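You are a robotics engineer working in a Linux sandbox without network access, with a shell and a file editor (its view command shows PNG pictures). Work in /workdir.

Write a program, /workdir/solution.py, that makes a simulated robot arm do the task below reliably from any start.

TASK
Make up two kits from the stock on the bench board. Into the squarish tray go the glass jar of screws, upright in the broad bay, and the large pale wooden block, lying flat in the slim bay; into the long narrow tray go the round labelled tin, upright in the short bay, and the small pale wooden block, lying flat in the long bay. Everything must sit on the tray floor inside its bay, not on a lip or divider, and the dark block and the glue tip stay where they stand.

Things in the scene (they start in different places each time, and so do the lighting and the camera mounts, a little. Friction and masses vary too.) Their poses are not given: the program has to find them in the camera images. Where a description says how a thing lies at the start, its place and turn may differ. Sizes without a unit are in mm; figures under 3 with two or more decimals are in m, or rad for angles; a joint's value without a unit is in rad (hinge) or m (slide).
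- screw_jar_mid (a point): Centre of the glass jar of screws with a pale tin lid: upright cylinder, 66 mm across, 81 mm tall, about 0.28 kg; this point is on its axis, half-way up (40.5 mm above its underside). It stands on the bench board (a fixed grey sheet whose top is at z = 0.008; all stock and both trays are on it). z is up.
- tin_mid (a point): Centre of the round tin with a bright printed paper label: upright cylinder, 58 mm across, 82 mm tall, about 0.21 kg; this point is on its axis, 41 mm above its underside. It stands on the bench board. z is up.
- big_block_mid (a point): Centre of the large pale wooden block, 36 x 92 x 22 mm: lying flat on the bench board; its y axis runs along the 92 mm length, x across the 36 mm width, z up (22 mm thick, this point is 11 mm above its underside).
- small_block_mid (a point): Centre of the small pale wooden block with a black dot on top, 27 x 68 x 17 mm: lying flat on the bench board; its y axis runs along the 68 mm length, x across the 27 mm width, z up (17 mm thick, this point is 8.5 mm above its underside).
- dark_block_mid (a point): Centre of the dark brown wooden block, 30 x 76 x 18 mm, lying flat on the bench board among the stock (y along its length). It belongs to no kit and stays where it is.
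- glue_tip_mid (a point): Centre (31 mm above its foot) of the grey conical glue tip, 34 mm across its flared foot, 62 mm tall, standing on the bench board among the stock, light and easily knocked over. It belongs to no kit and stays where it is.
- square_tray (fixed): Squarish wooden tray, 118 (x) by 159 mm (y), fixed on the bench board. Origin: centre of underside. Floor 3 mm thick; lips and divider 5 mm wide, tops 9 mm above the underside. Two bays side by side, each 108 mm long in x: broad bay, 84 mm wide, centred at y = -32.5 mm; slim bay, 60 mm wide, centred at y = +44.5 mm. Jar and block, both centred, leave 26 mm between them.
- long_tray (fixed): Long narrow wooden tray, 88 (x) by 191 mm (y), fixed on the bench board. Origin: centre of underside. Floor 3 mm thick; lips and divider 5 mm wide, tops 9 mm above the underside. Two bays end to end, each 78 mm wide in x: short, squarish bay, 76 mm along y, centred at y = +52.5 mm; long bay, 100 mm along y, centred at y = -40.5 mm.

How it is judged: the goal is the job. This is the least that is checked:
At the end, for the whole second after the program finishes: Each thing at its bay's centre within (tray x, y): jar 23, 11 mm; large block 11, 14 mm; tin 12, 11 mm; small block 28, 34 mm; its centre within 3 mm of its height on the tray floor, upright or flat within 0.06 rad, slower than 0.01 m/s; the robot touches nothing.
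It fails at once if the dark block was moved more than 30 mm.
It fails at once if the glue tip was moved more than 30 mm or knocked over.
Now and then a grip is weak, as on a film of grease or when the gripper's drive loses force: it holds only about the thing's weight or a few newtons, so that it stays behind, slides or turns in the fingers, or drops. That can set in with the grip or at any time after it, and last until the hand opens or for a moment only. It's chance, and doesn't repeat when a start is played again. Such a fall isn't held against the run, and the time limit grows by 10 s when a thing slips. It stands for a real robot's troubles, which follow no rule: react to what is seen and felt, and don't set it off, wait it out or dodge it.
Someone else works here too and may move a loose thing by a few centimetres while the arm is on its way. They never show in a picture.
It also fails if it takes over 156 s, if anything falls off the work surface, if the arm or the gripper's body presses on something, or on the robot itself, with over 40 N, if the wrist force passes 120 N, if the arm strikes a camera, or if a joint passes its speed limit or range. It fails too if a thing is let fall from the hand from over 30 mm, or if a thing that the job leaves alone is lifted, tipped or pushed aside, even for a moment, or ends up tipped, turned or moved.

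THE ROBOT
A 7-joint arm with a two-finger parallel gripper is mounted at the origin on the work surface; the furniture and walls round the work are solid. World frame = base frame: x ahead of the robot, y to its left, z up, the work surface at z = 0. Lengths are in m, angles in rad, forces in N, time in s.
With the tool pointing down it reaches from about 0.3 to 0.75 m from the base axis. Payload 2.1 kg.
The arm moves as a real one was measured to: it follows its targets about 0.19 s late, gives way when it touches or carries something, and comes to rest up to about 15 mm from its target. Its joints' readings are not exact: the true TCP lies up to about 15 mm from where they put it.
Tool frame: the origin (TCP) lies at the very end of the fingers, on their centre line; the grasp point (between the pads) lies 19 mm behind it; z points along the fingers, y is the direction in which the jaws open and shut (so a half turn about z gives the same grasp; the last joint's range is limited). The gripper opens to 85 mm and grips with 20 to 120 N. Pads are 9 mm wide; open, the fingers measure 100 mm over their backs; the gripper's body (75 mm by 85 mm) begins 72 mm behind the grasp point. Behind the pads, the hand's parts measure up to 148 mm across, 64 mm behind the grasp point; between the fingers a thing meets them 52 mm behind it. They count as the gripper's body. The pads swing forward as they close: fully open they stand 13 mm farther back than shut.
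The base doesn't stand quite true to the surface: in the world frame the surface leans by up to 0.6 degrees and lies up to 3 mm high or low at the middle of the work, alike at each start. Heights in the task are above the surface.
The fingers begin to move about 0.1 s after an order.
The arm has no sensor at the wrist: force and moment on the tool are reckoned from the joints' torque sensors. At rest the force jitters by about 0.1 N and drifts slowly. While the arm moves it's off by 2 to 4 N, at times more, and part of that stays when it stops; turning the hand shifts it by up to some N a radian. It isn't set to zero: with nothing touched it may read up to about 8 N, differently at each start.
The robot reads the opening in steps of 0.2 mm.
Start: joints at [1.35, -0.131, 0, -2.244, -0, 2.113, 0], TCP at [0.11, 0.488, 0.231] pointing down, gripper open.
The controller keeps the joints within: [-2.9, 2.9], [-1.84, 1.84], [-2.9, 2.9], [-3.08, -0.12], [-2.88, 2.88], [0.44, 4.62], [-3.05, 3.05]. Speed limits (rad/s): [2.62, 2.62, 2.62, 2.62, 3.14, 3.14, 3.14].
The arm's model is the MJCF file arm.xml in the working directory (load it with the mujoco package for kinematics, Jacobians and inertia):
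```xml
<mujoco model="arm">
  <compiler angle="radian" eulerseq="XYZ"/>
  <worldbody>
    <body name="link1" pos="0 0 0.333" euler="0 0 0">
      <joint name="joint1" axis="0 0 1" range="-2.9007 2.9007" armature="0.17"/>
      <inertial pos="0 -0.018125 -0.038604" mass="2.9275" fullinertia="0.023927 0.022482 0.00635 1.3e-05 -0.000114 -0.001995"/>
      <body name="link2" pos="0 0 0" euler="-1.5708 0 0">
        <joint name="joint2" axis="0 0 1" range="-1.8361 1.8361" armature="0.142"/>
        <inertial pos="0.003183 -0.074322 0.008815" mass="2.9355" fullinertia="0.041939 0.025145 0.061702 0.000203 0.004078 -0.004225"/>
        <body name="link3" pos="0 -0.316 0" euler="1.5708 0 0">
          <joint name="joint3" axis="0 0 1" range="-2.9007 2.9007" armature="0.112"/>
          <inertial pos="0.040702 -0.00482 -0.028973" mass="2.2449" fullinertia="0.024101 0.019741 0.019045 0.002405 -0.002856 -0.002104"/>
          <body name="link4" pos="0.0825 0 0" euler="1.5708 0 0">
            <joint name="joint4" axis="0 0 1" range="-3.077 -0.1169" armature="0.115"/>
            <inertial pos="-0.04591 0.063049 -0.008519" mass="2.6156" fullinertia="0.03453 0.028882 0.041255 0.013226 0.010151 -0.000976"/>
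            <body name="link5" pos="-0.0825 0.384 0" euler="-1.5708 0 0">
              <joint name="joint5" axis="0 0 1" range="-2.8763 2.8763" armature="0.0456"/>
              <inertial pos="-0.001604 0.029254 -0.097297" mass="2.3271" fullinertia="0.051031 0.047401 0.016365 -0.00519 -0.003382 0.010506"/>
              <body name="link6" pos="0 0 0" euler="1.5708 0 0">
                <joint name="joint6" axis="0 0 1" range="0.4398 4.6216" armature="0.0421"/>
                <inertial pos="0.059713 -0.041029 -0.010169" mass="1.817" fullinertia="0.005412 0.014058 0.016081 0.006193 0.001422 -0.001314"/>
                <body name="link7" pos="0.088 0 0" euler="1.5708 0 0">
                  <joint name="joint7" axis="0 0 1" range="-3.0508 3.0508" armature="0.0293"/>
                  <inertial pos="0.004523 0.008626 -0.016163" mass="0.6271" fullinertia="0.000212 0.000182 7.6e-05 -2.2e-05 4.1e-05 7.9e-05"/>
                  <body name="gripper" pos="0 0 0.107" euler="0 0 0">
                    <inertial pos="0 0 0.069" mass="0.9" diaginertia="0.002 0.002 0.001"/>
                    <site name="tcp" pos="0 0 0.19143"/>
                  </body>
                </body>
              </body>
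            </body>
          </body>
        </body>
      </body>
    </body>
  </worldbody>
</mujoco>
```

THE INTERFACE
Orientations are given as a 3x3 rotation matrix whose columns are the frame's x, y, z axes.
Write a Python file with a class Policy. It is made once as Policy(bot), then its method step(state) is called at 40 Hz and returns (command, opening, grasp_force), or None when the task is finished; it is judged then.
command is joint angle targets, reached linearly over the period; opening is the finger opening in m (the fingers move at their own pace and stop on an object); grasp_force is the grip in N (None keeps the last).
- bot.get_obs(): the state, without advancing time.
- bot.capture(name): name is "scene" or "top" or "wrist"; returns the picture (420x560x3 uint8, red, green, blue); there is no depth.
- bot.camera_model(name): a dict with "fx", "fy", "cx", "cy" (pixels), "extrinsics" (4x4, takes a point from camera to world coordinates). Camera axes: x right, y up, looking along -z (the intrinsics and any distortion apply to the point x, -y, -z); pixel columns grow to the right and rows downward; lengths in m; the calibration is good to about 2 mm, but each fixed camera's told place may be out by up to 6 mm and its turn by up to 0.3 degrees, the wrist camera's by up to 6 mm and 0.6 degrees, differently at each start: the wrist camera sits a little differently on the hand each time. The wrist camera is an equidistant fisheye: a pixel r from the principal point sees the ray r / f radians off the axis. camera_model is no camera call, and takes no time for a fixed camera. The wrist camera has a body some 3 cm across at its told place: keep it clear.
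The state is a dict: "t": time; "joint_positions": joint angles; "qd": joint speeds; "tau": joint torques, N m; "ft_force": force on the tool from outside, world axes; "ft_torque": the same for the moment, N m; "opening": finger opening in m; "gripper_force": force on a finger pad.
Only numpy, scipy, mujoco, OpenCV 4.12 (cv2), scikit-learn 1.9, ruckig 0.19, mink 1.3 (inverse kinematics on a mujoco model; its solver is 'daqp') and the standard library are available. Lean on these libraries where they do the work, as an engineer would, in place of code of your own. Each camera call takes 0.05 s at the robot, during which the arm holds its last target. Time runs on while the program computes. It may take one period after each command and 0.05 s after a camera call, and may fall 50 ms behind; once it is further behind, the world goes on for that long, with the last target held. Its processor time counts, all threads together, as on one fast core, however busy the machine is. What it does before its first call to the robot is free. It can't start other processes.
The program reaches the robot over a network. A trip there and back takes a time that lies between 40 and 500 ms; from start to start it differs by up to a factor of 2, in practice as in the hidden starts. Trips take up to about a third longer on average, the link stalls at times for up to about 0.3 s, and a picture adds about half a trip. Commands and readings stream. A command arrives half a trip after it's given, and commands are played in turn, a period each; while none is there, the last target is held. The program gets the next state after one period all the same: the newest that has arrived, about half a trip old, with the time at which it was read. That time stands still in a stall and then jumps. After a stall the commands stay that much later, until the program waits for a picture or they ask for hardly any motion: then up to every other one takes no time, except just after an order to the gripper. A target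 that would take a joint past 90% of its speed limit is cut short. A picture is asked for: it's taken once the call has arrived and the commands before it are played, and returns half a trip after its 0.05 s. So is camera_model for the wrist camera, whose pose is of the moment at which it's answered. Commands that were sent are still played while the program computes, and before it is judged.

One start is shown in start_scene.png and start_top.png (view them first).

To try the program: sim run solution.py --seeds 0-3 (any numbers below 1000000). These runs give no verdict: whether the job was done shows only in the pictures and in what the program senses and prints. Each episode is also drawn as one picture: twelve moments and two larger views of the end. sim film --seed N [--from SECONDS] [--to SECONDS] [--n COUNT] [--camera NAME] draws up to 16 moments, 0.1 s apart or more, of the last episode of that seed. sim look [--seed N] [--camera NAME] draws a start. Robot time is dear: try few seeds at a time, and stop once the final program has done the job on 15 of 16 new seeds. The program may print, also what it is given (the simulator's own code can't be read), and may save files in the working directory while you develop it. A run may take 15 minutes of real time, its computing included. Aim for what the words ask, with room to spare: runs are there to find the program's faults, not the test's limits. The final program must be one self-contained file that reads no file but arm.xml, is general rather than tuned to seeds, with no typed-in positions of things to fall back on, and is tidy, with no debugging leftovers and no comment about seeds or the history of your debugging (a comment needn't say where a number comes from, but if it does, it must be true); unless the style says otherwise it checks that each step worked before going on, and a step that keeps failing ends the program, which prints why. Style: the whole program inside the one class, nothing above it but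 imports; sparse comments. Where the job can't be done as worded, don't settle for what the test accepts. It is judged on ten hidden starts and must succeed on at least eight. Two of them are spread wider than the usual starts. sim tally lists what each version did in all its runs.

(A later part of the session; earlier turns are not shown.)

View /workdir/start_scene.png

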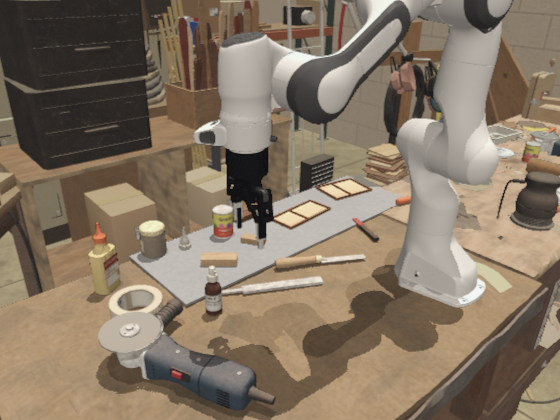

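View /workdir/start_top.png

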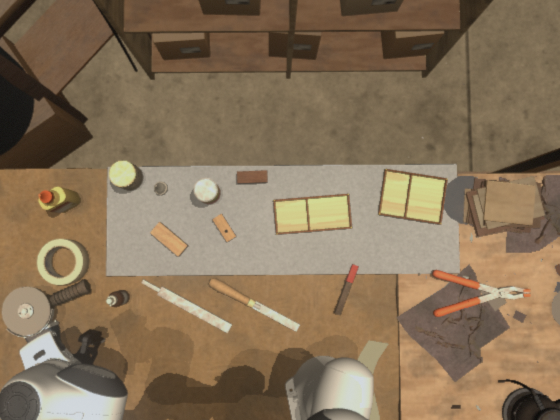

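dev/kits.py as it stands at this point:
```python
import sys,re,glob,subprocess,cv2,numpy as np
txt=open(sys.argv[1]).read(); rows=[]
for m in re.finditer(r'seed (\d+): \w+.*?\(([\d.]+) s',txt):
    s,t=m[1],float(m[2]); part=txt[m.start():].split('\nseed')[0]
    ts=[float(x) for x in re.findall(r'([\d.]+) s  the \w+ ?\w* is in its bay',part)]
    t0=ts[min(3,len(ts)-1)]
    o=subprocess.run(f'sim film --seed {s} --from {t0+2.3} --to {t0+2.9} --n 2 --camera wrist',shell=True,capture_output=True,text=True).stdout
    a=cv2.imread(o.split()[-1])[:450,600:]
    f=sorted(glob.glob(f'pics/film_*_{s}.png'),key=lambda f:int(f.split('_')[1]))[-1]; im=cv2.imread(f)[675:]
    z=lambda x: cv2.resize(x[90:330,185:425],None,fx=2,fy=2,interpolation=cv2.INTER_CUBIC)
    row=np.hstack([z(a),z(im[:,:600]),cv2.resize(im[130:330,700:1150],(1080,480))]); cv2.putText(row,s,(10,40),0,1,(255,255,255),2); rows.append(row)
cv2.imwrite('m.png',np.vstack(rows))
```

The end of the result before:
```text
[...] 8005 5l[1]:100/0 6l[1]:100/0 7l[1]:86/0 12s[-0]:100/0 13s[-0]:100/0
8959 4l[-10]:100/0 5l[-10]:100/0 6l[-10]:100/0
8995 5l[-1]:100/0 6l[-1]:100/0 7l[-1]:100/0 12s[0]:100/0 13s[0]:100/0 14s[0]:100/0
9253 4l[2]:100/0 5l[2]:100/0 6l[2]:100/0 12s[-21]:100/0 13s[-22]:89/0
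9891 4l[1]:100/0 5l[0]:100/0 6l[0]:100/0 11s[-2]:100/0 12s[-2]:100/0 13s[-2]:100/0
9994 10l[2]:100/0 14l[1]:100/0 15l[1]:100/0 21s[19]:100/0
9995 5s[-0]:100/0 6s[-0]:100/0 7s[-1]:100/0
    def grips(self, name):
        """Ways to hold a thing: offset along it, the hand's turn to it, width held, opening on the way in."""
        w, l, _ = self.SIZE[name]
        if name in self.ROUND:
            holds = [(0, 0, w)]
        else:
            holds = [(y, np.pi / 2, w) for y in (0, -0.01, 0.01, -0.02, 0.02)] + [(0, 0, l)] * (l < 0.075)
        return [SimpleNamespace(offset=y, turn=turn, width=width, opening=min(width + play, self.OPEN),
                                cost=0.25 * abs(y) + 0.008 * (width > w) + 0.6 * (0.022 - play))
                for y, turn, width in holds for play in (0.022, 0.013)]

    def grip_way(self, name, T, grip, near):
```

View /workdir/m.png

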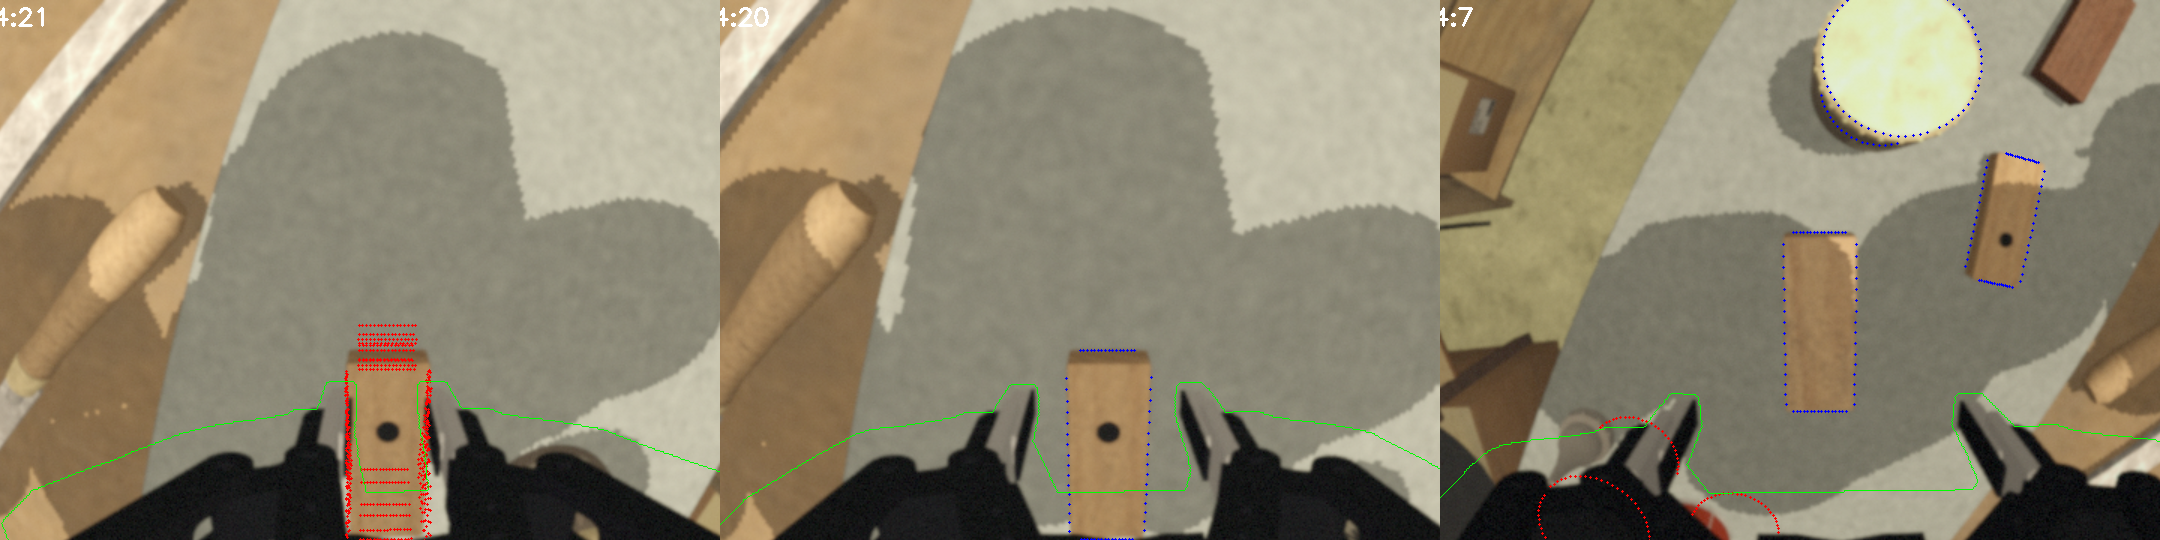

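```bash
cd /workdir && cat solution.py dev/tail.py > debug.py; cat >> debug.py <<'E'
VERB=0
Logged=Policy
class Policy(Logged):
    def grips(s,n):
        g=super().grips(n)[1::2]
        return g[-1:] if n=='small block' else g[3:5] if n=='large block' else g
E
sim run debug.py --seeds 226 | tee dev/x.txt;  python dev/kits.py dev/x.txt; f=$(ls -t dev/log_* | head -1); grep -A14 "grip small" $f
```

View /workdir/m.png

```text
seed 226: ran (98.0 s, 1.78 s of it while the program computed)
  peaks (forces smoothed over 0.04 s; joint_speed as a share of its limit): {'wrist_N': 13.07, 'joint_speed': 0.45}; upsets: ['screw_jar was moved 32 mm at 3.4 s']
  printed:
       cal True 1.0 [ -68.     4.9 -171.3] [ -71.6    5.5 -175.3]
       overstep large block 512.3
       4.4 s  the jar is in the way of the large block
       grip jar 0 0.066 0.079 yaw 1.96 1.96 gap 40 large block
       lift 38
       overstep large block 512.2
       grip large block -0.02 0.036 0.049 yaw 2.09 0.13 gap 48 small block
       lift 38
       weak True 22.71 15.9 0.035154000000000005
      23.4 s  the large block slipped out
       weak False 23.02 0.0 0.009639
       overstep large block 511.7
       grip large block -0.02 0.036 0.049 yaw 2.08 0.13 gap 46 small block
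      30.6 s  no firm grip on the large block
       lift 38
       overstep large block -7.7
      41.2 s  the large block is in its bay
       overstep small block 204.6
       grip small block 0 0.068 0.081 yaw 0.34 -0.18 gap 25 jar
       lift 38
       overstep small block -15.3
      58.3 s  the small block is in its bay
       overstep jar 442.0
       grip jar 0 0.066 0.079 yaw -0.39 -0.26 gap 43 large block
       lift 38
       overstep jar -8.4
      74.9 s  the jar is in its bay
       overstep tin 386.6
       grip tin 0 0.058 0.071 yaw 1.57 1.39 gap 44 glue tip
       lift 38
       overstep tin -8.5
      91.8 s  the tin is in its bay
       overstep tin -8.2
       overstep small block -15.1
       overstep jar -7.6
       overstep large block -7.3
      96.4 s  both kits are made up
    tag 9994 friction [[-0.59, -1.91, 0.0, -0.93, 0.0, -0.44, -0.32], [1.44, 0.17, 0.0, 1.81, 0.0, 0.61, 0.45]]
seed 226 drawn, picture: /workdir/pics/film_60_226.png
1 run
   grip small block 0 0.068 0.081 yaw 0.34 -0.18 gap 25 jar
   48.5 sync [0.3755 0.2268 0.0145 0.3438] err [ 1.6  0.9  1.1 -0.1] F [0.1 0.3 2.9] op 64.4 68
   lift 38
   49.9 look#21 at [0.376 0.228 0.054 0.343] err [ 0.5  0.8  1.3 -0.5] tilt [-3. -3.] Fz 1.0 op 64.4 68
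         held [-1.2  0.   1.2] (array([1.5, 0. , 5. ]), array([-0.02,  0.  ])) [0.62, 1.0, 1.0, 1.0, 1.0, 1.0, 1.0, 1.0, 1.0, 0.0, 0.97]
         long tray [-2.2  0.4  3.7] z 14.3 [0.9]
   53.0 look#22 at [ 0.471 -0.017  0.051 -0.183] err [-0.6 -0.9 -1.4 -0.6] tilt [-4. -4.] Fz 2.3 op 64.4 68
         held [1.5 0.  5. ] (array([1.5, 0. , 5. ]), array([-0.02,  0.  ])) [0.91, 0.91]
         long tray [0.  0.3 0.1] z 14.4 [0.87]
   54.2 look#23 at [ 0.47  -0.014  0.043 -0.173] err [2.4 1.4 0.7 2.4] tilt [ 1. -4.] Fz 2.3 op 64.4 68
         held [1.5 0.  5. ] (array([1.4, 0. , 5. ]), array([-0.02,  0.  ])) [0.85, 0.91]
   55.5 sync [ 0.4659 -0.0141  0.0187 -0.1729] err [0.7 0.6 2.3 2.1] F [1.8 1.3 3.1] op 64.4 68
   56.4 sync [ 0.4665 -0.0141  0.0186 -0.1728] err [ 0.6 -0.   7.2  0.1] F [0.6 1.5 6.3] op 64.4 68
         long tray [-0.2 -0.7  0.4] z 14.8 [0.98]
   58.3 look#24 at [ 0.469 -0.013  0.066 -0.172] err [2.5 1.  2.4 0.6] tilt [-1. -2.] Fz 1.8 op 85.0 0
```

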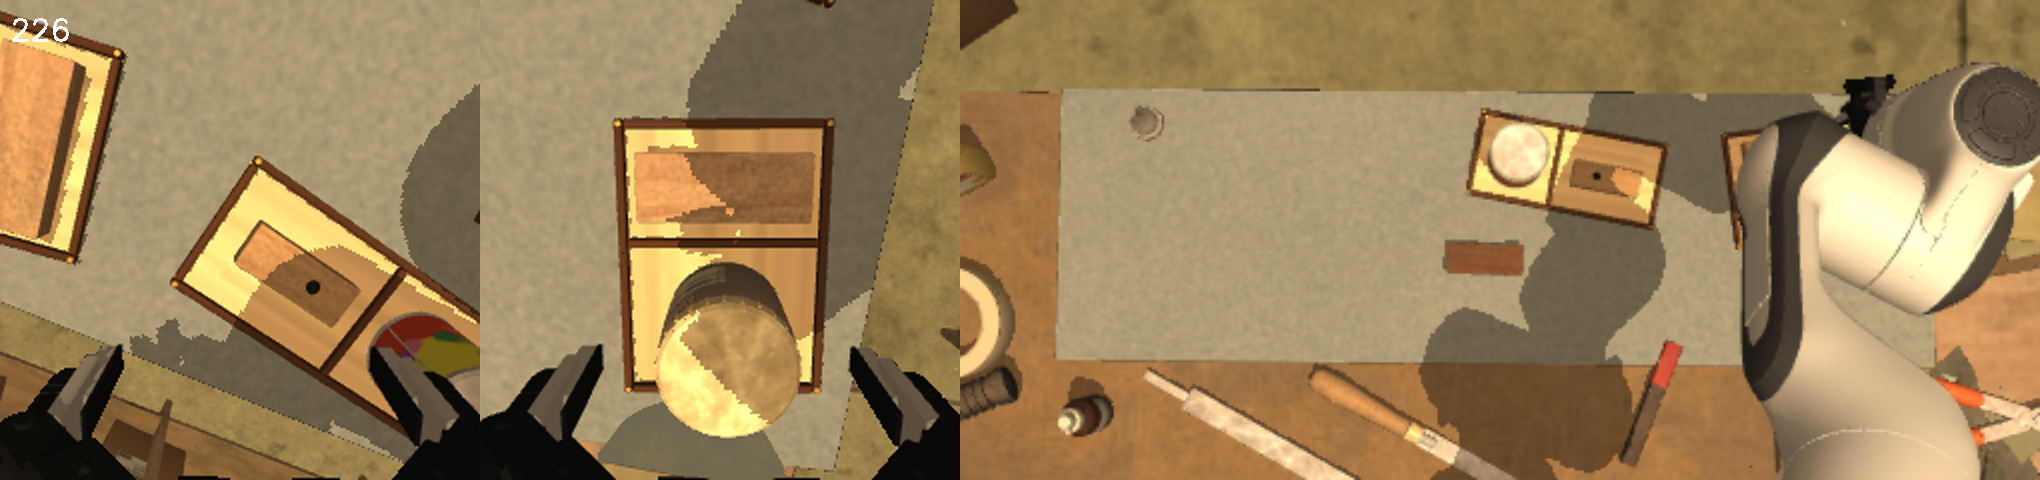

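```bash
cd /workdir && awk 'length>120' solution.py; python -m pyflakes solution.py 2>/dev/null; grep -n "#\|\"\"\"" solution.py | grep -vi "^.*# ----" | cut -c1-170; sed -n '/def make_view/,/def paint/p' solution.py; md5sum solution.py
```

```bash
cd /workdir && sim run solution.py --seeds 230-233 2>&1 | tee dev/final_f.txt | grep -v drawn; python dev/kits.py dev/final_f.txt
```

View /workdir/m.png

```text
17:    """Maps the board from above, then picks and places by the wrist camera.
21:    """
34:    ROUND = {  # rim radius, heights of the rim's upper and lower edge, radius and height of the foot
40:    BAYS = {  # tray, centre along its y, bay size
95:        """T turned by a rotation vector about a point, both given in its parent frame."""
118:        """How far the fingertips stand behind the TCP."""
125:        """Points round a thing's underside and top."""
134:        """Cross-sections of each finger and its linkage, tool frame: (side, height, point, xyz)."""
146:        """Distance of points from a mapped thing, or from its footprint."""
151:            if name == "glue tip":  # a cone, with a margin as only the top camera places it
217:        """Takes the board's tint in this picture as neutral."""
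241:        """The edges seen from `eye`, in the thing's frame: points, tangents and outward directions."""
267:                mid = out * (size[axis] / 2 + 0.0011 * tray) + [0, y, 0]  # bays look slightly oversize
284:        """Snaps the outline to the picture's edges. Returns the pose and the share of it that fits."""
311:            elif "tray" in name:  # lips are redder than the floor, in light or shade
318:            if name in ("jar", "tin"):  # a foot's edge is bold, with no more of the label beyond it
343:        """Correlates the outline with the picture rectified at its height. Returns the best pose."""
393:        """A block is redder than the board, but may stand out from a tray's floor in any way."""
411:        """Finds a thing near a guess, resting on the board or in a tray. Returns its pose, or None."""
422:        """Takes the thing to lean only if it then reaches a lip and fits clearly better than level."""
455:        """The board is the largest cool-coloured patch within the arm's reach."""
469:        """Searches the whole board, away from the other mapped things."""
495:        if jar[..., 1].mean() < tin[..., 1].mean():  # the jar's lid is the yellower
499:        """Corrects the wrist camera's mount from where it sees the black finger pads.
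502:        """
514:        """A wrist picture with the nearby trays found. `cover`: points of a held thing, tool frame."""
545:        """Finds `name` and its neighbours, and lines the map up with those that haven't moved."""
577:        """Poses a thing may have slid or pitched to between the pads."""
588:        """Where the thing now sits in the hand, or None if it isn't seen there."""
590:        if round_:  # its lid is in front of the fingers and the lips
599:        def support(fit):  # a pose that hides some edges has fewer to explain
621:        """Joints 3 and 5 stay where they rest, so the others don't fight their friction."""
633:        """The servo's stiffness and damping in joint space, and the payload's torque."""
641:        """Restarts the reference from where the arm rests; the servo's error there shows the friction."""
650:                change *= 0.8 if change * self.heading[j] > 0 else 0.3  # coasting past the goal says less
658:        self.bot.camera_model("wrist")  # answered once all commands sent have been played
666:        """Glides through (x, y, z, yaw) points. Returns False if `stop` cut it short."""
729:        """The hand's turns, `period` apart, that the last joint can reach at p."""
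735:        """Ways to hold a thing: offset along it, the hand's turn to it, width held, opening on the way in."""
751:        """The hand's gap to the nearest thing, its name, and the hand's reach towards the board's ends."""
764:        """The grip with room round the hand at both ends, and a view of the tray."""
787:        """Things with room to be gripped and a low way out go first."""
801:        """A low way across the board that passes round the other things, so that a drop does little harm."""
843:        """How far the thing reaches past its bay's walls; negative when inside."""
851:        """Swings the arm out of the top camera's way and looks for the thing again."""
879:        """Looks for the tall things close by that the hand hid, in case they have been moved."""
886:        """Brings the open fingers round the thing, looking at each stop. Returns its pose, or None."""
943:        """Lowers the thing until the hand feels it land, then lets go."""
945:        way = way - np.r_[0.002 * way[:2] / np.hypot(*way[:2]), 0, 0]  # the arm creeps outward as it presses
957:        """The thing's pose in the hand once the pads have centred it and set it square to themselves."""
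969:        """The hand's pose that brings the held thing's underside to the goal."""
988:        """Grips, carries and puts down. Returns whether the thing got there."""
1045:        if not level and name in self.ROUND:  # a lean is easily missed, so one sighting stands
1051:        """Takes a thing to its bay, or out of the way to `park`."""
1095:        """Looks each kit over once more, from the block's side, and reopens what is out of place."""
1108:        """The jar waits for the large block: the hand wouldn't fit beside it."""
    def make_view(image, camera, T, fisheye):
        return SimpleNamespace(image=image.astype(np.float32) + 8, T=T, fisheye=fisheye,
                               free=np.ones(image.shape[:2], np.float32),
                               lips=np.zeros(image.shape[:2], np.float32), trays={},
                               by_hue=True, least_seen=0.3,
                               f=np.array([camera["fx"], camera["fy"]]),
                               c=np.array([camera["cx"], camera["cy"]]))

    @staticmethod
    def altered(view, **changes):
        return SimpleNamespace(**{**vars(view), **changes})

    def paint(self, view, mask, points, value, margin):
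edd604d2795bbad2d527aacb309081eb  solution.py
```

```text
seed 230: ran (80.72 s, 1.46 s of it while the program computed)
  peaks (forces smoothed over 0.04 s; joint_speed as a share of its limit): {'wrist_N': 14.46, 'joint_speed': 0.65}
  printed:
      17.4 s  the large block is in its bay
      35.6 s  the small block is in its bay
      54.3 s  the jar is in its bay
      73.7 s  the tin is in its bay
      79.2 s  both kits are made up
seed 231: ran (74.03 s, 2.12 s of it while the program computed)
  peaks (forces smoothed over 0.04 s; joint_speed as a share of its limit): {'wrist_N': 15.67, 'joint_speed': 0.65}; upsets: ['screw_jar was moved 26 mm at 2.4 s']
  printed:
      15.9 s  the large block is in its bay
      33.0 s  the small block is in its bay
      49.5 s  the jar is in its bay
      62.4 s  the tin has shifted in the fingers
      66.7 s  the tin is in its bay
      72.5 s  both kits are made up
seed 232: ran (89.11 s, 1.84 s of it while the program computed)
  peaks (forces smoothed over 0.04 s; joint_speed as a share of its limit): {'wrist_N': 13.25, 'joint_speed': 0.65}
  printed:
      16.4 s  the large block is in its bay
      33.7 s  the small block is in its bay
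      43.1 s  the jar is slipping; putting it back for a fresh grip
      56.4 s  the jar has shifted in the fingers
      63.0 s  the jar is in its bay
      81.5 s  the tin is in its bay
      87.7 s  both kits are made up
seed 233: ran (71.66 s, 2.01 s of it while the program computed)
  peaks (forces smoothed over 0.04 s; joint_speed as a share of its limit): {'wrist_N': 14.4, 'joint_speed': 0.65}
  printed:
      15.1 s  the large block is in its bay
      31.4 s  the small block is in its bay
      48.2 s  the jar is in its bay
      64.7 s  the tin is in its bay
      70.2 s  both kits are made up
4 run
```

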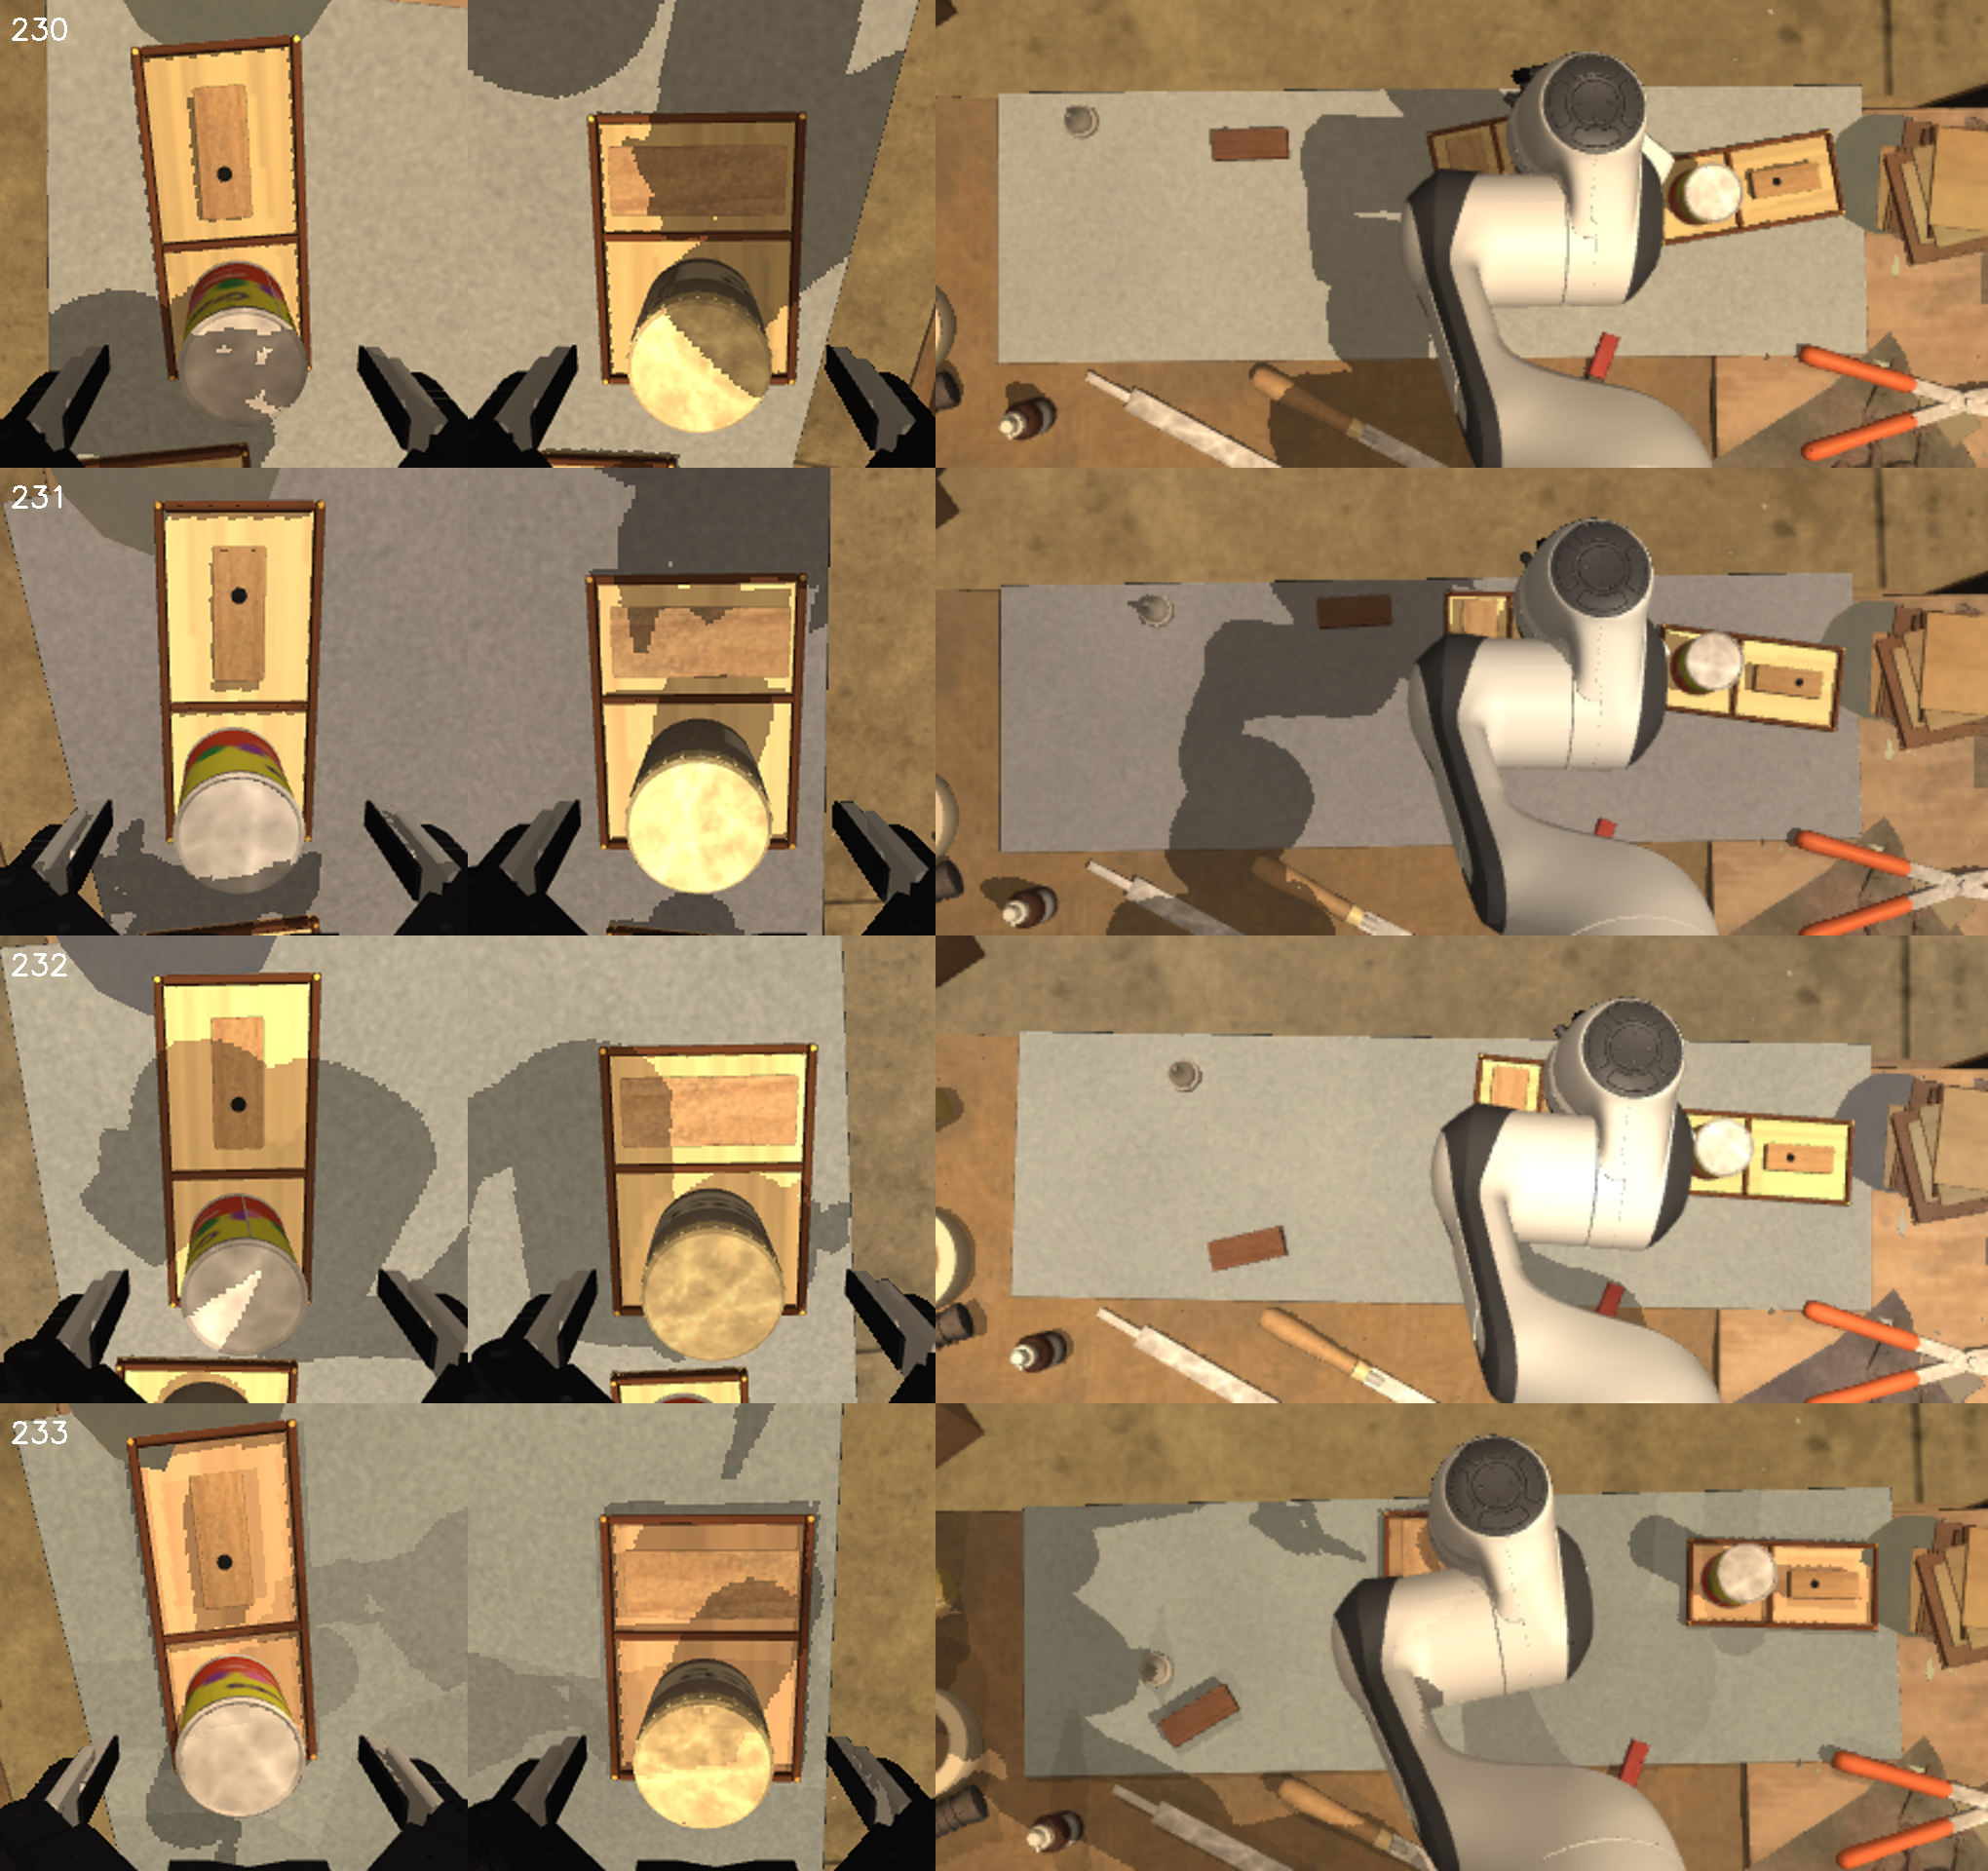

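```bash
cd /workdir && sim run solution.py --seeds 234-237 2>&1 | tee dev/final_g.txt | grep -v drawn; python dev/kits.py dev/final_g.txt
```

View /workdir/m.png

```text
seed 234: ran (72.63 s, 1.82 s of it while the program computed)
  peaks (forces smoothed over 0.04 s; joint_speed as a share of its limit): {'wrist_N': 14.43, 'joint_speed': 0.57}; upsets: ['screw_jar was moved 15 mm at 21.3 s']
  printed:
      17.2 s  the large block is in its bay
      31.9 s  the small block is in its bay
      49.0 s  the jar is in its bay
      65.9 s  the tin is in its bay
      71.2 s  both kits are made up
seed 235: ran (82.39 s, 1.78 s of it while the program computed)
  peaks (forces smoothed over 0.04 s; joint_speed as a share of its limit): {'wrist_N': 15.62, 'joint_speed': 0.65}; upsets: ['screw_jar was moved 34 mm at 3.6 s']
  printed:
      20.8 s  the large block is in its bay
      39.0 s  the small block is in its bay
      56.5 s  the jar is in its bay
      75.1 s  the tin is in its bay
      80.9 s  both kits are made up
seed 236: ran (11.1 s, 1.55 s of it while the program computed)
  peaks (forces smoothed over 0.04 s; joint_speed as a share of its limit): {'wrist_N': 3.84, 'joint_speed': 0.5}
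  printed:
    Stopped: the wrist camera can't make out the finger pads
seed 237: ran (84.11 s, 1.57 s of it while the program computed)
  peaks (forces smoothed over 0.04 s; joint_speed as a share of its limit): {'wrist_N': 15.74, 'joint_speed': 0.55}; upsets: ['screw_jar was moved 26 mm at 5.7 s']
  printed:
       8.6 s  no firm grip on the large block
      20.4 s  the large block is in its bay
      37.2 s  the small block is in its bay
      58.1 s  the jar is in its bay
      76.5 s  the tin is in its bay
      82.6 s  both kits are made up
4 run
Traceback (most recent call last):
  File "/workdir/dev/kits.py", line 6, in <module>
    t0=ts[min(3,len(ts)-1)]
       ~~^^^^^^^^^^^^^^^^^^
IndexError: list index out of range
```

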